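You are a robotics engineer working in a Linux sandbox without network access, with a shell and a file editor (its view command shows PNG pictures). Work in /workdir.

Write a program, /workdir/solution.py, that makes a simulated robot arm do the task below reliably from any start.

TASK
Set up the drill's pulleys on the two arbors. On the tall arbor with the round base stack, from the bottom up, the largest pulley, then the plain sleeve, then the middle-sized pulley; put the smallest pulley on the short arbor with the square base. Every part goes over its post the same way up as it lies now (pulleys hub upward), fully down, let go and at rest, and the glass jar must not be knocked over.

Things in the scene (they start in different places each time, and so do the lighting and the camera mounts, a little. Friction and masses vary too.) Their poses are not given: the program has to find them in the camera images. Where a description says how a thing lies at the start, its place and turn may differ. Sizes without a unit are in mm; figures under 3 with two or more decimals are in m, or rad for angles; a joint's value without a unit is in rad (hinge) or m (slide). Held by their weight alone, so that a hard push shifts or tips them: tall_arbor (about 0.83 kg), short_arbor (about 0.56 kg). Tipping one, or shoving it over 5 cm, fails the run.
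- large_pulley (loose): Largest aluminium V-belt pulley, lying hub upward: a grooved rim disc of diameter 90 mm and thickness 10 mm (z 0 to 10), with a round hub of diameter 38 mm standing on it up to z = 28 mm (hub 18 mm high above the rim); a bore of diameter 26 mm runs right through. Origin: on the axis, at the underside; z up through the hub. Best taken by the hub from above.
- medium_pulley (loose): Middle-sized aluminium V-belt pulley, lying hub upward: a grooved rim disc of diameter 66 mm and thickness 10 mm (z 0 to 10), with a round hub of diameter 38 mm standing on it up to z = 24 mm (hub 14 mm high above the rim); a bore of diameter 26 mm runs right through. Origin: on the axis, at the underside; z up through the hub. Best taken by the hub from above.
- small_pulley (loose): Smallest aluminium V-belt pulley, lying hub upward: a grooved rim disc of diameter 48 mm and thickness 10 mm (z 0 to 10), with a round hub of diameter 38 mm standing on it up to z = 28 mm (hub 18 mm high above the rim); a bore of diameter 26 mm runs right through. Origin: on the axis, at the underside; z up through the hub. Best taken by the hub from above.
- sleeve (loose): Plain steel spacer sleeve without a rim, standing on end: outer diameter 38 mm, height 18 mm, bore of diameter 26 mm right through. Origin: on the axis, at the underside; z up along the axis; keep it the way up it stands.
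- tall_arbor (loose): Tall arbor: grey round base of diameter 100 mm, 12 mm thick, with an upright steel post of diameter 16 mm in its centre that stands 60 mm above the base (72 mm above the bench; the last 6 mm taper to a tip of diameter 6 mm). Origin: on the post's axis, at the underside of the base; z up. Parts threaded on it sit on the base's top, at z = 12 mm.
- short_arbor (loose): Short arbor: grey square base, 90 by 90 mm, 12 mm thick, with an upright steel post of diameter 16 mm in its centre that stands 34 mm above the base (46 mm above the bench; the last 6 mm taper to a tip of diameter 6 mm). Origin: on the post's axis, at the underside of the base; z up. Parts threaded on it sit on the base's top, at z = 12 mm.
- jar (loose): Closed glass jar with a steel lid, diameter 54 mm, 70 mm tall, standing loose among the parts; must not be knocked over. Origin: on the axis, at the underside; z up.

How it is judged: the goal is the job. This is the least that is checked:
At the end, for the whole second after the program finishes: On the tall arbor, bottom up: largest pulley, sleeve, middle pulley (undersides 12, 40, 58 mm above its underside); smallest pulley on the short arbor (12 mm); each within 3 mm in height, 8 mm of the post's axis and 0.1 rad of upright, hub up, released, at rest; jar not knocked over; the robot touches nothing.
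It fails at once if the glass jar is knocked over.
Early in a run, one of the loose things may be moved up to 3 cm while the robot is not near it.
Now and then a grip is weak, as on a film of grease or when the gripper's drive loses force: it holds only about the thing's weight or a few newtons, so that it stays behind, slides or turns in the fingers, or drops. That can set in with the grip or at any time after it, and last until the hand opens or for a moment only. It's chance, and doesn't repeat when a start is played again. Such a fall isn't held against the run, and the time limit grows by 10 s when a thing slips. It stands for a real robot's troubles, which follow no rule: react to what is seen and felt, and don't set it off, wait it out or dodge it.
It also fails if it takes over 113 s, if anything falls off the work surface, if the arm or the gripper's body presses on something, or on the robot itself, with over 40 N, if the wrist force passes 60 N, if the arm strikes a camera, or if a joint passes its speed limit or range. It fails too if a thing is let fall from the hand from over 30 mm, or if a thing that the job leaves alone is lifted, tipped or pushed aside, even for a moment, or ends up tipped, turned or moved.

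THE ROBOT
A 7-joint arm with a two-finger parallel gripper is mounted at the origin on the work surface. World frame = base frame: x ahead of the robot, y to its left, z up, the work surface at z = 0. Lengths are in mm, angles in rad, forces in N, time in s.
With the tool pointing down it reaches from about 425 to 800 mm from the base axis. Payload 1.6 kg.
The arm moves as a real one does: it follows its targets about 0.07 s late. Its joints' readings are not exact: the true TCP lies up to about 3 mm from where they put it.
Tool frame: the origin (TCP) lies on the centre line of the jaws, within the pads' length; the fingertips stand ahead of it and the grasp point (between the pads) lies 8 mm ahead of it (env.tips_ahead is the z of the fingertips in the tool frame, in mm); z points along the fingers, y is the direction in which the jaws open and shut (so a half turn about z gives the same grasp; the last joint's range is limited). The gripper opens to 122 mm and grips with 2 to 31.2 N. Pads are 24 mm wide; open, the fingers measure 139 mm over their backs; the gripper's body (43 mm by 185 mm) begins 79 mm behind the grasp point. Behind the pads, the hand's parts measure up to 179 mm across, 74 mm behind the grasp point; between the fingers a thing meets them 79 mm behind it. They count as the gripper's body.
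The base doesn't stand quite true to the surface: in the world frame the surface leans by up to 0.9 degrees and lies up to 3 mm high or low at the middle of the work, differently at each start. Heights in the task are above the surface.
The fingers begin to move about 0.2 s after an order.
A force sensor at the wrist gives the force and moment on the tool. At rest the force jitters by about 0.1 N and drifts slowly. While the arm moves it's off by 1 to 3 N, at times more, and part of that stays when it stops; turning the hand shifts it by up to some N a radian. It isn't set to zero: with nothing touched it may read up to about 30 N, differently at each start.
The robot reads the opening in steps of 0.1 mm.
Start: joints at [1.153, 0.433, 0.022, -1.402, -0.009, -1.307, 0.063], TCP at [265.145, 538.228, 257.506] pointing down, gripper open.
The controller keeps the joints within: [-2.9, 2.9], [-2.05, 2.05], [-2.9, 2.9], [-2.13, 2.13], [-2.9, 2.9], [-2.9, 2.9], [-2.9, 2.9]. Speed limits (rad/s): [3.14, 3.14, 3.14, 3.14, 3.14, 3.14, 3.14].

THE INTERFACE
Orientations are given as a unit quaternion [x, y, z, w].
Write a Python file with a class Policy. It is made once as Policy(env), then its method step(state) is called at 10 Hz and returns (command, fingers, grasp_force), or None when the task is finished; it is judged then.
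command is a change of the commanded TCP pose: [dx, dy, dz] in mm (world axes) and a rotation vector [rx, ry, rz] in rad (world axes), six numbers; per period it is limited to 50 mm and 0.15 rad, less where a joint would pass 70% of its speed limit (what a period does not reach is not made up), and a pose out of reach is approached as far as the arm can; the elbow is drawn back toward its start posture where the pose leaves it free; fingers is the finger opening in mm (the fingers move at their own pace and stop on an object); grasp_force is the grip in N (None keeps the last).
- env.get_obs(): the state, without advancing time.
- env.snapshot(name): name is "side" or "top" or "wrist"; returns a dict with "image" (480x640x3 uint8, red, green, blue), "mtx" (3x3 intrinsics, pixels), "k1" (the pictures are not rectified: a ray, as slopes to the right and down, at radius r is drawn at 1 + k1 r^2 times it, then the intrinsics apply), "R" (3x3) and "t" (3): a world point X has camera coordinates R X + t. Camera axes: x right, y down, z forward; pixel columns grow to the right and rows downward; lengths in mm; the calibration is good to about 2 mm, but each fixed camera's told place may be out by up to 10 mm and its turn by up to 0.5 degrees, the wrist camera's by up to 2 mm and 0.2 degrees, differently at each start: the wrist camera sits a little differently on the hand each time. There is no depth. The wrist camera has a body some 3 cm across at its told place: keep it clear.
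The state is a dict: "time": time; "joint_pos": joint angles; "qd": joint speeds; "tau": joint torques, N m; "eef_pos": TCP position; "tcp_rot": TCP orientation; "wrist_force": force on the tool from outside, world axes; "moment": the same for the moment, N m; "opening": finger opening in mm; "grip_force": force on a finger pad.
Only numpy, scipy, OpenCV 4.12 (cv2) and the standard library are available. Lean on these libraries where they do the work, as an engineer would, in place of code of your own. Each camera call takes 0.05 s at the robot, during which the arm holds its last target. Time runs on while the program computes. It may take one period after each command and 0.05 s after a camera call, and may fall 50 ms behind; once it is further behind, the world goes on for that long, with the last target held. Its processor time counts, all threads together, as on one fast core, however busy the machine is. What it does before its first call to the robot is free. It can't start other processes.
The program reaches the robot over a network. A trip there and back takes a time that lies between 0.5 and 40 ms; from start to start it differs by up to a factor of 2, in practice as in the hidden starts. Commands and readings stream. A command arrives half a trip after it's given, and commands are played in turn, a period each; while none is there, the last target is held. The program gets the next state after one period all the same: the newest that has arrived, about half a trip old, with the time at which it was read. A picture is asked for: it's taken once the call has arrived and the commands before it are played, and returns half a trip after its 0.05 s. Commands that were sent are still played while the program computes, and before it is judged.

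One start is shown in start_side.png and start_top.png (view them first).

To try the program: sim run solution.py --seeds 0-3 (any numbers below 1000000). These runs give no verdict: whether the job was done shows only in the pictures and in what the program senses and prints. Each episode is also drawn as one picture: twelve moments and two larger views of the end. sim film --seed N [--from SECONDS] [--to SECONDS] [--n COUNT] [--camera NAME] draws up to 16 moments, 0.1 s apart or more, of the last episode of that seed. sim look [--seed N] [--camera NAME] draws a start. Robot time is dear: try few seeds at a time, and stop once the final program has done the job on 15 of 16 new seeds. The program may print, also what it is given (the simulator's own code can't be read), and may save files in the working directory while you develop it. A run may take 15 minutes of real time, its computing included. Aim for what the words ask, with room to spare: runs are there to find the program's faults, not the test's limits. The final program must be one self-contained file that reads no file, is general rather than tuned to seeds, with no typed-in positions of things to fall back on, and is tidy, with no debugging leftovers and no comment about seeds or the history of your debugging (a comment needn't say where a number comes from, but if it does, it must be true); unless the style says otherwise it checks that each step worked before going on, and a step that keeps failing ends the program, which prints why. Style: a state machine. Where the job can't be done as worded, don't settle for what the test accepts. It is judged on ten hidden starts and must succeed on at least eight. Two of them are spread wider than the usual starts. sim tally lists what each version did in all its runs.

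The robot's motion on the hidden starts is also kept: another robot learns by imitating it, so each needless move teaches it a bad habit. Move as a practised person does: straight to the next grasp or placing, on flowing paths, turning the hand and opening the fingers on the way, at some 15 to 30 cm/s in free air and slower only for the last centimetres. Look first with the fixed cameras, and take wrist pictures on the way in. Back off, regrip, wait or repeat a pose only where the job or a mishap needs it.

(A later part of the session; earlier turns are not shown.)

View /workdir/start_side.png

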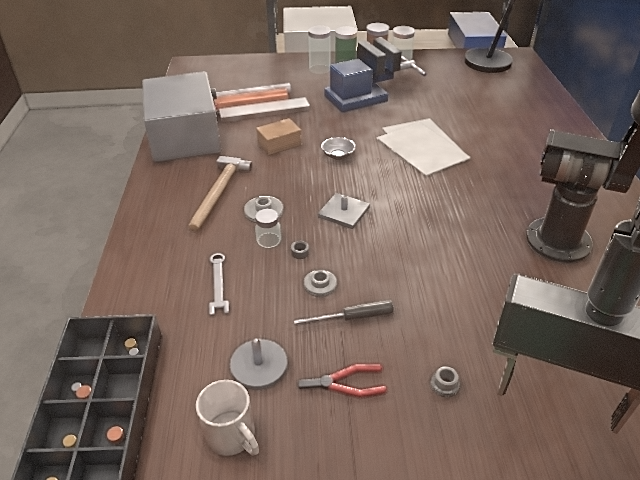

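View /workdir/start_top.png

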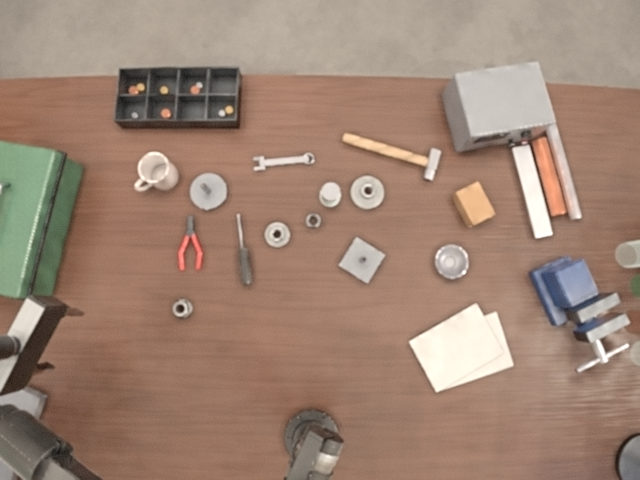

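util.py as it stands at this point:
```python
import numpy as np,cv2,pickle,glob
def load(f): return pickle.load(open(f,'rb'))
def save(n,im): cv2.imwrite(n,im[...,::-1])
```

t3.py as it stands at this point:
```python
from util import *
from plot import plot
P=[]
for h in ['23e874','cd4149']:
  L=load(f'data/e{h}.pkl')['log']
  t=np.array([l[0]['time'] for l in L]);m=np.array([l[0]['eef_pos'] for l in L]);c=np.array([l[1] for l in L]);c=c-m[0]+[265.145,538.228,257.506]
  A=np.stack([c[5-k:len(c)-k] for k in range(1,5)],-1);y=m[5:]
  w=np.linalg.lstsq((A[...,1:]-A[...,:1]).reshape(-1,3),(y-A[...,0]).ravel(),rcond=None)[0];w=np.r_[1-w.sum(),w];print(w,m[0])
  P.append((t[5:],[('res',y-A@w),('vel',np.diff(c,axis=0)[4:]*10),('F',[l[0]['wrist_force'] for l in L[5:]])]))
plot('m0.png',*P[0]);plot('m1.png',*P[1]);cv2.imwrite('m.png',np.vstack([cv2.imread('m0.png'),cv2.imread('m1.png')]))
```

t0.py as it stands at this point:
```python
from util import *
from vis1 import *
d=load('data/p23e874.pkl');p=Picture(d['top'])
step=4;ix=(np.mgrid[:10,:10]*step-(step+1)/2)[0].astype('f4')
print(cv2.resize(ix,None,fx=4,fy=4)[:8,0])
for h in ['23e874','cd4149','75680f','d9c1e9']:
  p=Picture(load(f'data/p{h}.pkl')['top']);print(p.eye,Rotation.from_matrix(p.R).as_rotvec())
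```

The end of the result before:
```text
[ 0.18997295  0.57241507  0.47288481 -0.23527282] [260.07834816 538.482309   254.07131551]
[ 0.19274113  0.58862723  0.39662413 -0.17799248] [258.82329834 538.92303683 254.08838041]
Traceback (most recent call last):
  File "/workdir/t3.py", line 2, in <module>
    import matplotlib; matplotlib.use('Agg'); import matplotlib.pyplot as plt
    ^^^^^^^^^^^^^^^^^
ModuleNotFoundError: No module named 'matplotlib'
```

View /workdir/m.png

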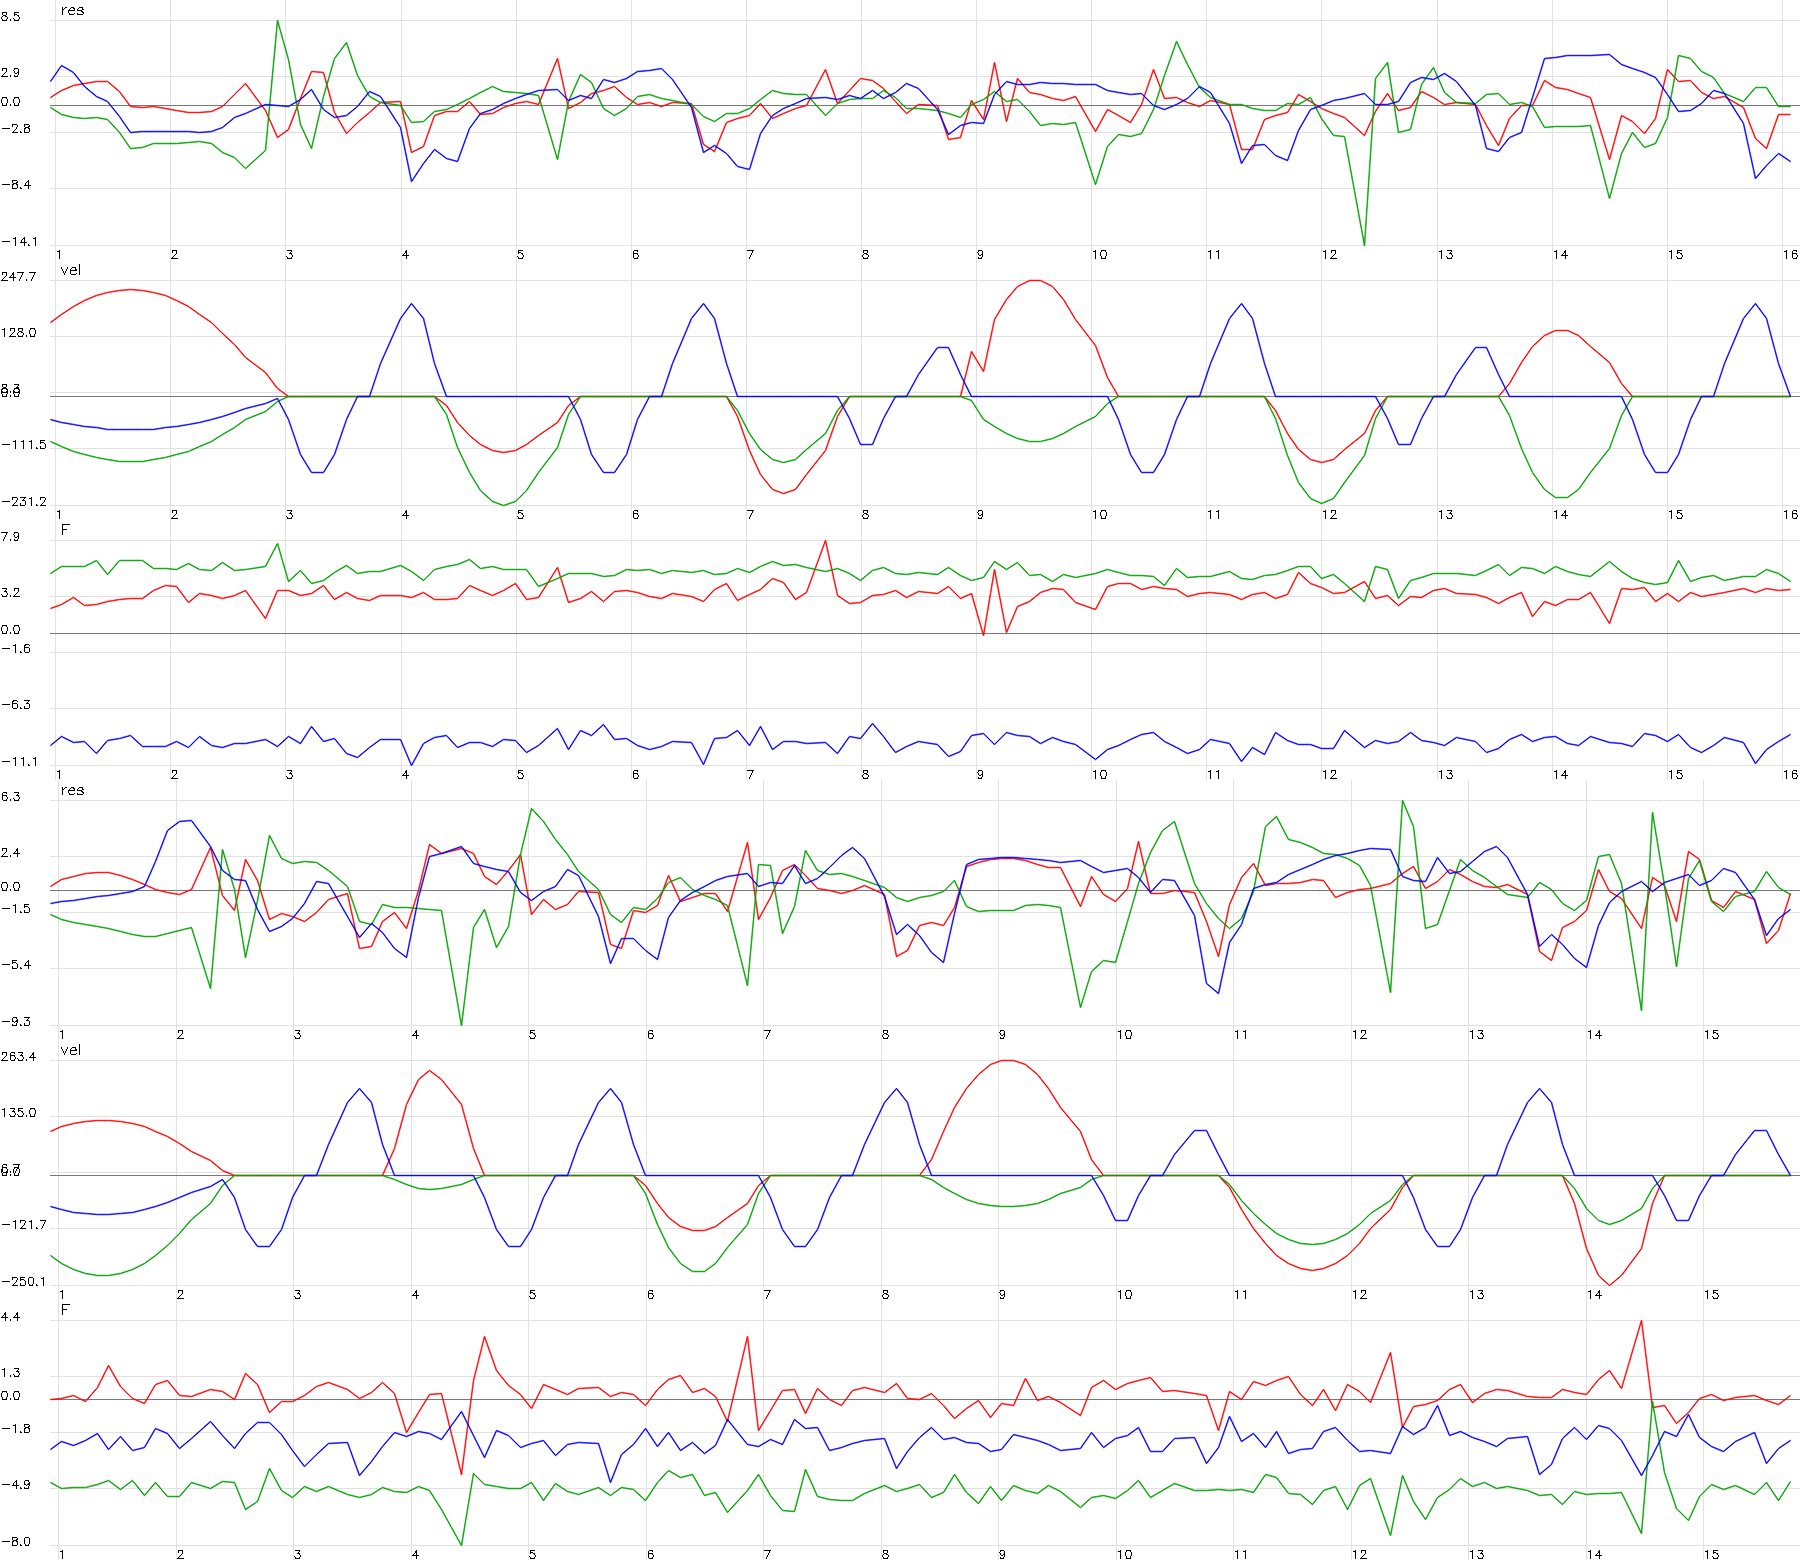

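```bash
cd /workdir; cat > vis3.py <<'E'


# ---------------------------------------------------------------- wrist camera: fitting a thing's edges
# A pose is [x, y, z, lean about x, lean about y, turn], of the centre of the underside.
def upright(xy, z, turn=0.0):
    return np.array([xy[0], xy[1], z, 0.0, 0.0, turn])


def attitude(poses):
    """Rotation matrices of one pose or many."""
    lean, turn = poses[..., 3:6] * [1, 1, 0], poses[..., 3:6] * [0, 0, 1]
    return (Rotation.from_rotvec(lean) * Rotation.from_rotvec(turn)).as_matrix()


def placed(points, poses):
    return points @ np.swapaxes(attitude(poses), -1, -2) + poses[..., None, :3]


def rim(name, count, grow=0.0):
    """Points round the top of a thing's lowest disc or plate, with their outward normals."""
    shape, normals = SHAPES[name], circle(count)
    flat = normals * (shape.radius + grow)
    if name == "short_arbor":
        side = np.round(circle(4))[np.arange(count) * 4 // count]
        along = np.tile(np.linspace(-0.88, 0.88, count // 4), 4)[:, None] * side[:, ::-1] * shape.radius
        flat, normals = side * (shape.radius + grow) + along, side
    return np.c_[flat, np.full(count, float(shape.thick))], np.c_[normals, np.zeros(count)]


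def edges(name, count):
    """The edges of a thing's upward faces, with normals that point off the face."""
    found = [rim(name, count + count // 2, -CHAMFER)]
    if name in PARTS:
        ring, top = np.c_[circle(count), np.zeros(count)], [0, 0, SHAPES[name].height]
        found.append((ring * (BORE_R + CHAMFER) + top, -ring))
        if name != "sleeve":
            found.append((ring * (HUB_R - CHAMFER) + top, ring))
    return [np.vstack(column) for column in zip(*found)]


CHAMFER = 0.3
Fit = namedtuple("Fit", "pose sigma support seen")


class WristView(Picture):
    """A wrist picture that knows where the hand was and what hides what."""

    def __init__(self, shot, mount, opening):
        super().__init__(shot)
        self.tool_rot = self.R.T @ mount[0]
        self.tool_pos = self.eye - self.tool_rot @ mount[1]
        self.opening = opening
        grey = cv2.cvtColor(self.rgb, cv2.COLOR_RGB2GRAY).astype(np.float32)
        self.red = cv2.GaussianBlur(redness(self.rgb), (0, 0), 1.2)
        self.layers = cv2.merge([cv2.GaussianBlur(cv2.log(grey + 25), (0, 0), 0.8), 4 * self.red])
        self.masked = np.zeros(grey.shape, np.uint8)
        for side in (-1, 1):
            self.mask(self.tool_box((-14, 14), side * (opening / 2 + np.array([-2, 11])), (-70, 21)))
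        self.mask(self.tool_box((0, 23), (-95, 95), (-80, -64)))
        cv2.rectangle(self.masked, (0, 0), (grey.shape[1] - 1, grey.shape[0] - 1), 1, 9)
        self.grain = None

    def tool_box(self, *spans):
        return lattice(*spans) @ self.tool_rot.T + self.tool_pos

    def mask(self, solid):
        """Leave out the pixels that a convex solid covers."""
        cv2.fillConvexPoly(self.masked, cv2.convexHull(np.round(self.project(solid)).astype(np.int32)), 1)

    def mask_part(self, name, pose):
        shape = SHAPES[name]
        for radius, top in ((shape.radius, shape.thick), (HUB_R, shape.height)):
            self.mask(placed(np.vstack([np.c_[circle(24) * (radius + 2.5), np.full(24, z)] for z in (-1, top + 1)]), pose))

    def is_open(self, pixels):
        return sample(self.masked, pixels, cv2.INTER_NEAREST) == 0

    def outline(self, name, pose, count, column):
        """Edge points not behind the thing's own hub or post; their pixels and normals in the picture."""
        points, normals = edges(name, count)
        eye = attitude(pose).T @ (self.eye - pose[:3])
        radius, top = column or (HUB_R if name in PARTS else POST_R, SHAPES[name].height)
        rise = np.linspace(0.1, 1, 10)[:, None] * (top - points[:, 2]) / (eye[2] - points[:, 2])
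        sight = points[:, :2] + rise[..., None] * (eye[:2] - points[:, :2])
        free = (points[:, 2] >= top) | (np.linalg.norm(sight, axis=2).min(0) > radius + 1.5)
        points, normals = points[free], normals[free]
        pixels = self.project(placed(points, pose))
        tangents = self.project(placed(points + np.cross([0, 0, 0.1], normals), pose)) - pixels
        across = tangents[:, ::-1] * [-1, 1] / np.linalg.norm(tangents, axis=1, keepdims=True)
        return points, pixels, across

    def edge_grain(self):
        """Edge strength times (cos, sin) of twice the edge's direction, at half size."""
        if self.grain is None:
            half = cv2.resize(self.layers, None, fx=0.5, fy=0.5, interpolation=cv2.INTER_AREA)
            gx, gy = cv2.Sobel(half, -1, 1, 0), cv2.Sobel(half, -1, 0, 1)
            xx, yy, xy = (product[..., 0] + product[..., 1] for product in (gx * gx, gy * gy, gx * gy))
            total = xx + yy + 1e-6
            gain = 1 / (total + 0.8 * np.sqrt(total))
            self.grain = cv2.GaussianBlur(cv2.merge([(xx - yy) * gain, 2 * xy * gain]), (0, 0), 0.7)
        return self.grain

    def scores(self, name, poses, on_bench, column=None):
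        """How well each pose suits the picture: edges in place and, on the bench, wood all round."""
        points, _, across = self.outline(name, np.median(poses, axis=0), 16, column)
        pixels = self.project(placed(points, poses))
        grain, is_open = sample(self.edge_grain(), pixels / 2 - 0.25), self.is_open(pixels)
        match = grain[..., 0] * (across[:, 0] ** 2 - across[:, 1] ** 2) + grain[..., 1] * 2 * across.prod(1)
        score = (match * is_open).sum(1) / (is_open.sum(1) + 0.15 * len(points))
        if on_bench:
            inner, outer = (self.project(placed(rim(name, 12, grow)[0], poses)) for grow in (-3, 6))
            is_open = self.is_open(inner) & self.is_open(outer)
            contrast = np.clip((sample(self.red, outer) - sample(self.red, inner)) / 0.05, -1, 1)
            score += 0.3 * (contrast * is_open).sum(1) / (is_open.sum(1) + 2)
        return score

    def refine(self, name, pose, prior, sigma, column=None):
        """Pull a nearby pose onto the picture's edges, given a prior pose and its uncertainty."""
        for reach in (4.0, 2.5, 2.0):
            points, pixels, across = self.outline(name, pose, 40, column)
            offsets = np.arange(-reach - 1, reach + 1.1, 0.5)
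            strips = pixels[:, None] + offsets[:, None] * across[:, None]
            is_open = self.is_open(strips).all(1)
            profile = sample(self.layers, strips)
            slope = profile[:, 2:] - profile[:, :-2]
            strength = np.hypot(np.where(slope[..., 0] < 0, 1, 0.6) * slope[..., 0], np.maximum(slope[..., 1], 0))
            peak = strength[:, 1:-1].argmax(1) + 1
            before, at, after = (strength[np.arange(len(peak)), peak + k] for k in (-1, 0, 1))
            good = is_open & (at > 0.03) & (at >= before) & (at >= after)
            if good.sum() < 12:
                return Fit(pose, sigma, 0.0, is_open.mean())
            found = offsets[peak + 1] + 0.25 * (before - after) / np.minimum(before - 2 * at + after, -1e-6)
            nudges = np.diag([0.1] * 3 + [0.002] * 3)
            jacobian = (((self.project(placed(points, pose + nudges)) - pixels) * across).sum(2).T / nudges.diagonal())[good]
            trust = np.minimum(at[good] / 0.12, 1)
            step = np.zeros(6)
            for _ in range(6):
                misfit = found[good] - jacobian @ step
                weight = trust / (1 + (misfit / (reach / 3)) ** 2) ** 2 / EDGE_NOISE ** 2
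                information = jacobian.T * weight @ jacobian + np.diag(sigma ** -2.0)
                step = np.linalg.solve(information, jacobian.T * weight @ found[good] + (prior - pose) / sigma ** 2)
            pose = pose + step
        support = (abs(misfit) < 1.0).sum() / is_open.sum()
        return Fit(pose, np.sqrt(np.linalg.inv(information).diagonal()), support, is_open.mean())

    def along_sight(self, pose, rises):
        """Shifts of a pose by the given heights that leave it at the same place in the picture."""
        ray = self.eye - pose[:3] - [0, 0, 15]
        return np.outer(rises, np.r_[ray / ray[2], 0, 0, 0])

    def locate(self, name, guess, span, sigma_z, others=(), on_bench=True, column=None):
        """Find an upright thing within a span of a guess, but not where other things are known to be."""
        pose = guess
        if span > 4:
            steps = np.arange(-span, span + 0.1, 3.0)
            shifts = lattice(steps, steps, [0], [0], [0], [0])
            poses = guess + shifts[np.linalg.norm(shifts, axis=1) <= span]
            score = self.scores(name, poses, on_bench, column)
            for xy in others:
                score[np.linalg.norm(poses[:, :2] - xy, axis=1) < 22] = -1
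            pose = poses[score.argmax()]
        steps = np.arange(-3, 3.1, 1.5)
        turns = np.arange(-2, 3) * 0.05 if name == "short_arbor" else [0]
        shifts = lattice(steps, steps, [0], [0], [0], turns)
        poses = (pose + shifts + self.along_sight(pose, np.linspace(-1.5, 1.5, 5) * sigma_z)[:, None]).reshape(-1, 6)
        pose = poses[self.scores(name, poses, False, column).argmax()]
        sigma = np.array([50, 50, sigma_z, 0.003, 0.003, 0.3 if name == "short_arbor" else 1e-3])
        return self.refine(name, pose, guess, sigma, column)


EDGE_NOISE = 1.5


def lattice(*axes):
    return np.stack(np.meshgrid(*axes, indexing="ij"), -1).reshape(-1, len(axes)).astype(float)


def sample(layer, pixels, mode=cv2.INTER_LINEAR):
    """The values of an image at (column, row) places."""
    found = cv2.remap(layer, np.atleast_3d(pixels.astype(np.float32)).reshape(len(pixels), -1, 2), None, mode,
                      borderMode=cv2.BORDER_REPLICATE)
    return found.reshape(pixels.shape[:-1] + layer.shape[2:])
E
cat > t4.py <<'E'
from util import *
import time
np.set_printoptions(precision=1,suppress=True,linewidth=200)
exec(open('vis1.py').read()+open('vis2.py').read()+open('vis3.py').read())
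outs=[]
for h in ['23e874','cd4149']:
  d=load(f'data/e{h}.pkl');d0=load(f'data/p{h}.pkl');p=Picture(d0['wrist']);T=Rotation.from_quat(d0['st']['tcp_rot']).as_matrix()
  mount=(p.R@T,T.T@(p.eye-d0['st']['eef_pos']))
  o=Overview(Picture(d['top']));C={n:o.candidates(n)[0] for n in SHAPES}
  for n,xy,tag,sh,s0,s1 in d['pics']:
    t=time.time();v=WristView(sh,mount,64);t1=time.time()-t
    f=v.locate(n,upright(xy,0,C[n][2]),54,6);t=time.time()-t
    print('%-14s'%n,tag[:2],f.pose[:3],f.pose[:2]-xy,f.sigma[:3],'%.2f %.2f t %.3f %.3f'%(f.support,f.seen,t1,t))
    for m in C:
      if m not in (n,'jar'):
        u=v.project(np.r_[C[m][1],10])
        if 60<u[0]<580 and 60<u[1]<380:
          g=v.locate(m,upright(C[m][1],0,C[m][2]),54,6);print('          ',m,g.pose[:3],g.sigma[:3],'%.2f %.2f'%(g.support,g.seen))
    im=sh['image'].copy();im[v.masked>0,2]=200;im=cv2.resize(im,None,fx=2,fy=2,interpolation=cv2.INTER_CUBIC)
    for q in v.outline(n,f.pose,40,None)[1]: cv2.circle(im,tuple(np.round(q*2+.5).astype(int)),1,(0,255,0),-1)
    u=(v.project(f.pose[:3]+[0,0,15])*2).astype(int);outs.append(im[u[1]-160:u[1]+160,u[0]-160:u[0]+160])
save('m.png',np.vstack([np.hstack(outs[i:i+6]) for i in range(0,24,6)]))
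E
python3 t4.py
```

View /workdir/m.png

```text
sleeve         mv [627.3 305.1   7.1] [-12.7  -2.4] [0.6 0.6 2.1] 0.90 1.00 t 0.006 0.027
sleeve         re [627.9 305.    7.6] [-12.1  -2.5] [0.6 0.4 1.2] 0.60 1.00 t 0.005 0.027
small_pulley   mv [542.6 136.2   3. ] [-9.9 -1.3] [0.9 0.8 2. ] 0.69 1.00 t 0.005 0.027
           sleeve [625.9 305.5   5.4] [0.3 0.8 2.2] 0.63 1.00
small_pulley   re [542.  135.9   2.6] [-10.5  -1.6] [0.6 0.3 1.1] 0.67 1.00 t 0.005 0.027
short_arbor    mv [421.4  50.6   4.1] [-6.1 -1.9] [0.8 0.4 1.4] 1.00 0.75 t 0.006 0.027
           small_pulley [542.  136.8   5.7] [0.2 0.2 1.4] 0.72 1.00
short_arbor    re [420.9  50.4   3.7] [-6.6 -2.1] [0.3 0.3 0.9] 1.00 0.88 t 0.005 0.026
large_pulley   mv [619.8 -22.5   4.7] [-7.7  2.5] [0.2 0.2 0.9] 0.80 1.00 t 0.006 0.028
           small_pulley [540.3 137.4   1.6] [1.1 1.2 2.2] 0.71 1.00
           tall_arbor [ 547.2 -149.8   -0.5] [0.6 1.3 1.7] 1.00 0.67
large_pulley   re [620.1 -23.    4.1] [-7.4  2. ] [0.4 0.2 0.7] 0.64 0.88 t 0.004 0.028
tall_arbor     mv [ 546.9 -148.8    1.5] [ 4.4 13.7] [0.5 0.3 1. ] 0.96 0.87 t 0.004 0.022
           large_pulley [619.1 -23.8   5.6] [0.3 0.5 1. ] 0.69 1.00
tall_arbor     re [ 546.5 -148.8    1.5] [ 4.  13.7] [0.4 0.3 0.8] 0.91 0.88 t 0.005 0.023
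           large_pulley [618.3 -24.2   5.5] [0.2 0.6 0.8] 0.63 1.00
medium_pulley  mv [ 634.8 -305.9    3.8] [-2.7  1.6] [0.3 0.2 1.2] 0.79 1.00 t 0.004 0.027
           large_pulley [618.4 -25.    4.4] [0.5 1.5 1.6] 0.64 0.91
           tall_arbor [ 546.  -149.5    1.6] [0.9 1.  2. ] 0.89 0.51
medium_pulley  re [ 634.7 -306.8    2.6] [-2.8  0.7] [0.4 0.2 0.8] 0.69 1.00 t 0.005 0.027
sleeve         mv [433.5 220.8   2.1] [  6.  -11.7] [0.4 0.8 2.3] 0.99 1.00 t 0.004 0.024
           large_pulley [464.1  62.1   2.6] [0.3 1.3 1.3] 0.83 1.00
           small_pulley [547.6 208.9   0.2] [0.6 0.8 1.9] 0.75 1.00
sleeve         re [433.4 220.6   1.4] [  5.9 -11.9] [0.5 0.5 1.4] 0.82 1.00 t 0.005 0.025
           large_pulley [464.7  62.2   2.2] [0.5 1.9 1.8] 0.65 0.34
           small_pulley [547.3 208.9   0. ] [0.4 0.5 1. ] 0.55 1.00
small_pulley   mv [548.  208.2  -0.2] [ 8.  -9.3] [0.2 0.5 1.8] 0.77 1.00 t 0.004 0.026
           large_pulley [456.4  44.9   4.5] [0.7 2.7 2.8] 0.82 0.39
           sleeve [434.  220.1   1.6] [1.2 0.7 2.6] 1.00 0.88
small_pulley   re [547.9 207.1  -2. ] [  7.9 -10.4] [0.5 0.5 1.3] 0.60 1.00 t 0.005 0.026
large_pulley   mv [455.9  41.7   2.8] [  0.9 -28.3] [0.5 0.5 1.2] 0.93 0.54 t 0.007 0.028
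           small_pulley [547.5 207.2   0.3] [0.2 0.4 1.7] 0.76 1.00
           sleeve [434.2 218.8   3.9] [1.2 0.7 2.3] 0.81 1.00
large_pulley   re [455.2  41.2   2.3] [  0.2 -28.8] [0.3 0.2 0.7] 0.78 0.76 t 0.004 0.028
           small_pulley [547.2 207.   -0.1] [0.2 0.6 1. ] 0.64 1.00
           sleeve [432.8 219.3   1.9] [0.9 1.  1.5] 0.62 1.00
tall_arbor     mv [712.4  -8.1  -2.8] [  9.9 -10.6] [0.2 0.3 0.8] 1.00 1.00 t 0.018 0.036
           small_pulley [549.2 204.5   1.5] [2.4 2.3 3.4] 0.86 0.61
tall_arbor     re [712.4  -8.4  -2.6] [  9.9 -10.9] [0.3 0.2 0.8] 0.98 0.95 t 0.012 0.031
medium_pulley  mv [ 495.2 -168.1    1.5] [ 10.2 -13.1] [0.6 0.3 1.4] 0.88 0.94 t 0.013 0.036
           large_pulley [455.4  37.9   3.4] [0.9 1.4 2. ] 0.82 0.57
           short_arbor [ 376.2 -221.1    1.7] [2.2 1.4 3.1] 1.00 0.25
medium_pulley  re [ 494.9 -168.2    1.6] [  9.9 -13.2] [0.4 0.2 0.8] 0.71 0.99 t 0.065 0.088
short_arbor    mv [ 376.  -220.6    2.7] [  8.5 -13.1] [0.6 0.3 1.2] 1.00 0.80 t 0.013 0.034
           large_pulley [454.   37.9   3.3] [0.3 1.1 1.2] 0.65 1.00
           medium_pulley [ 494.3 -168.     1. ] [0.2 0.2 1.1] 0.91 1.00
short_arbor    re [ 375.3 -220.6    2.8] [  7.8 -13.1] [0.3 0.2 0.8] 0.95 0.95 t 0.004 0.025
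           medium_pulley [ 493.8 -168.     1.5] [0.3 0.3 0.9] 0.71 1.00
```

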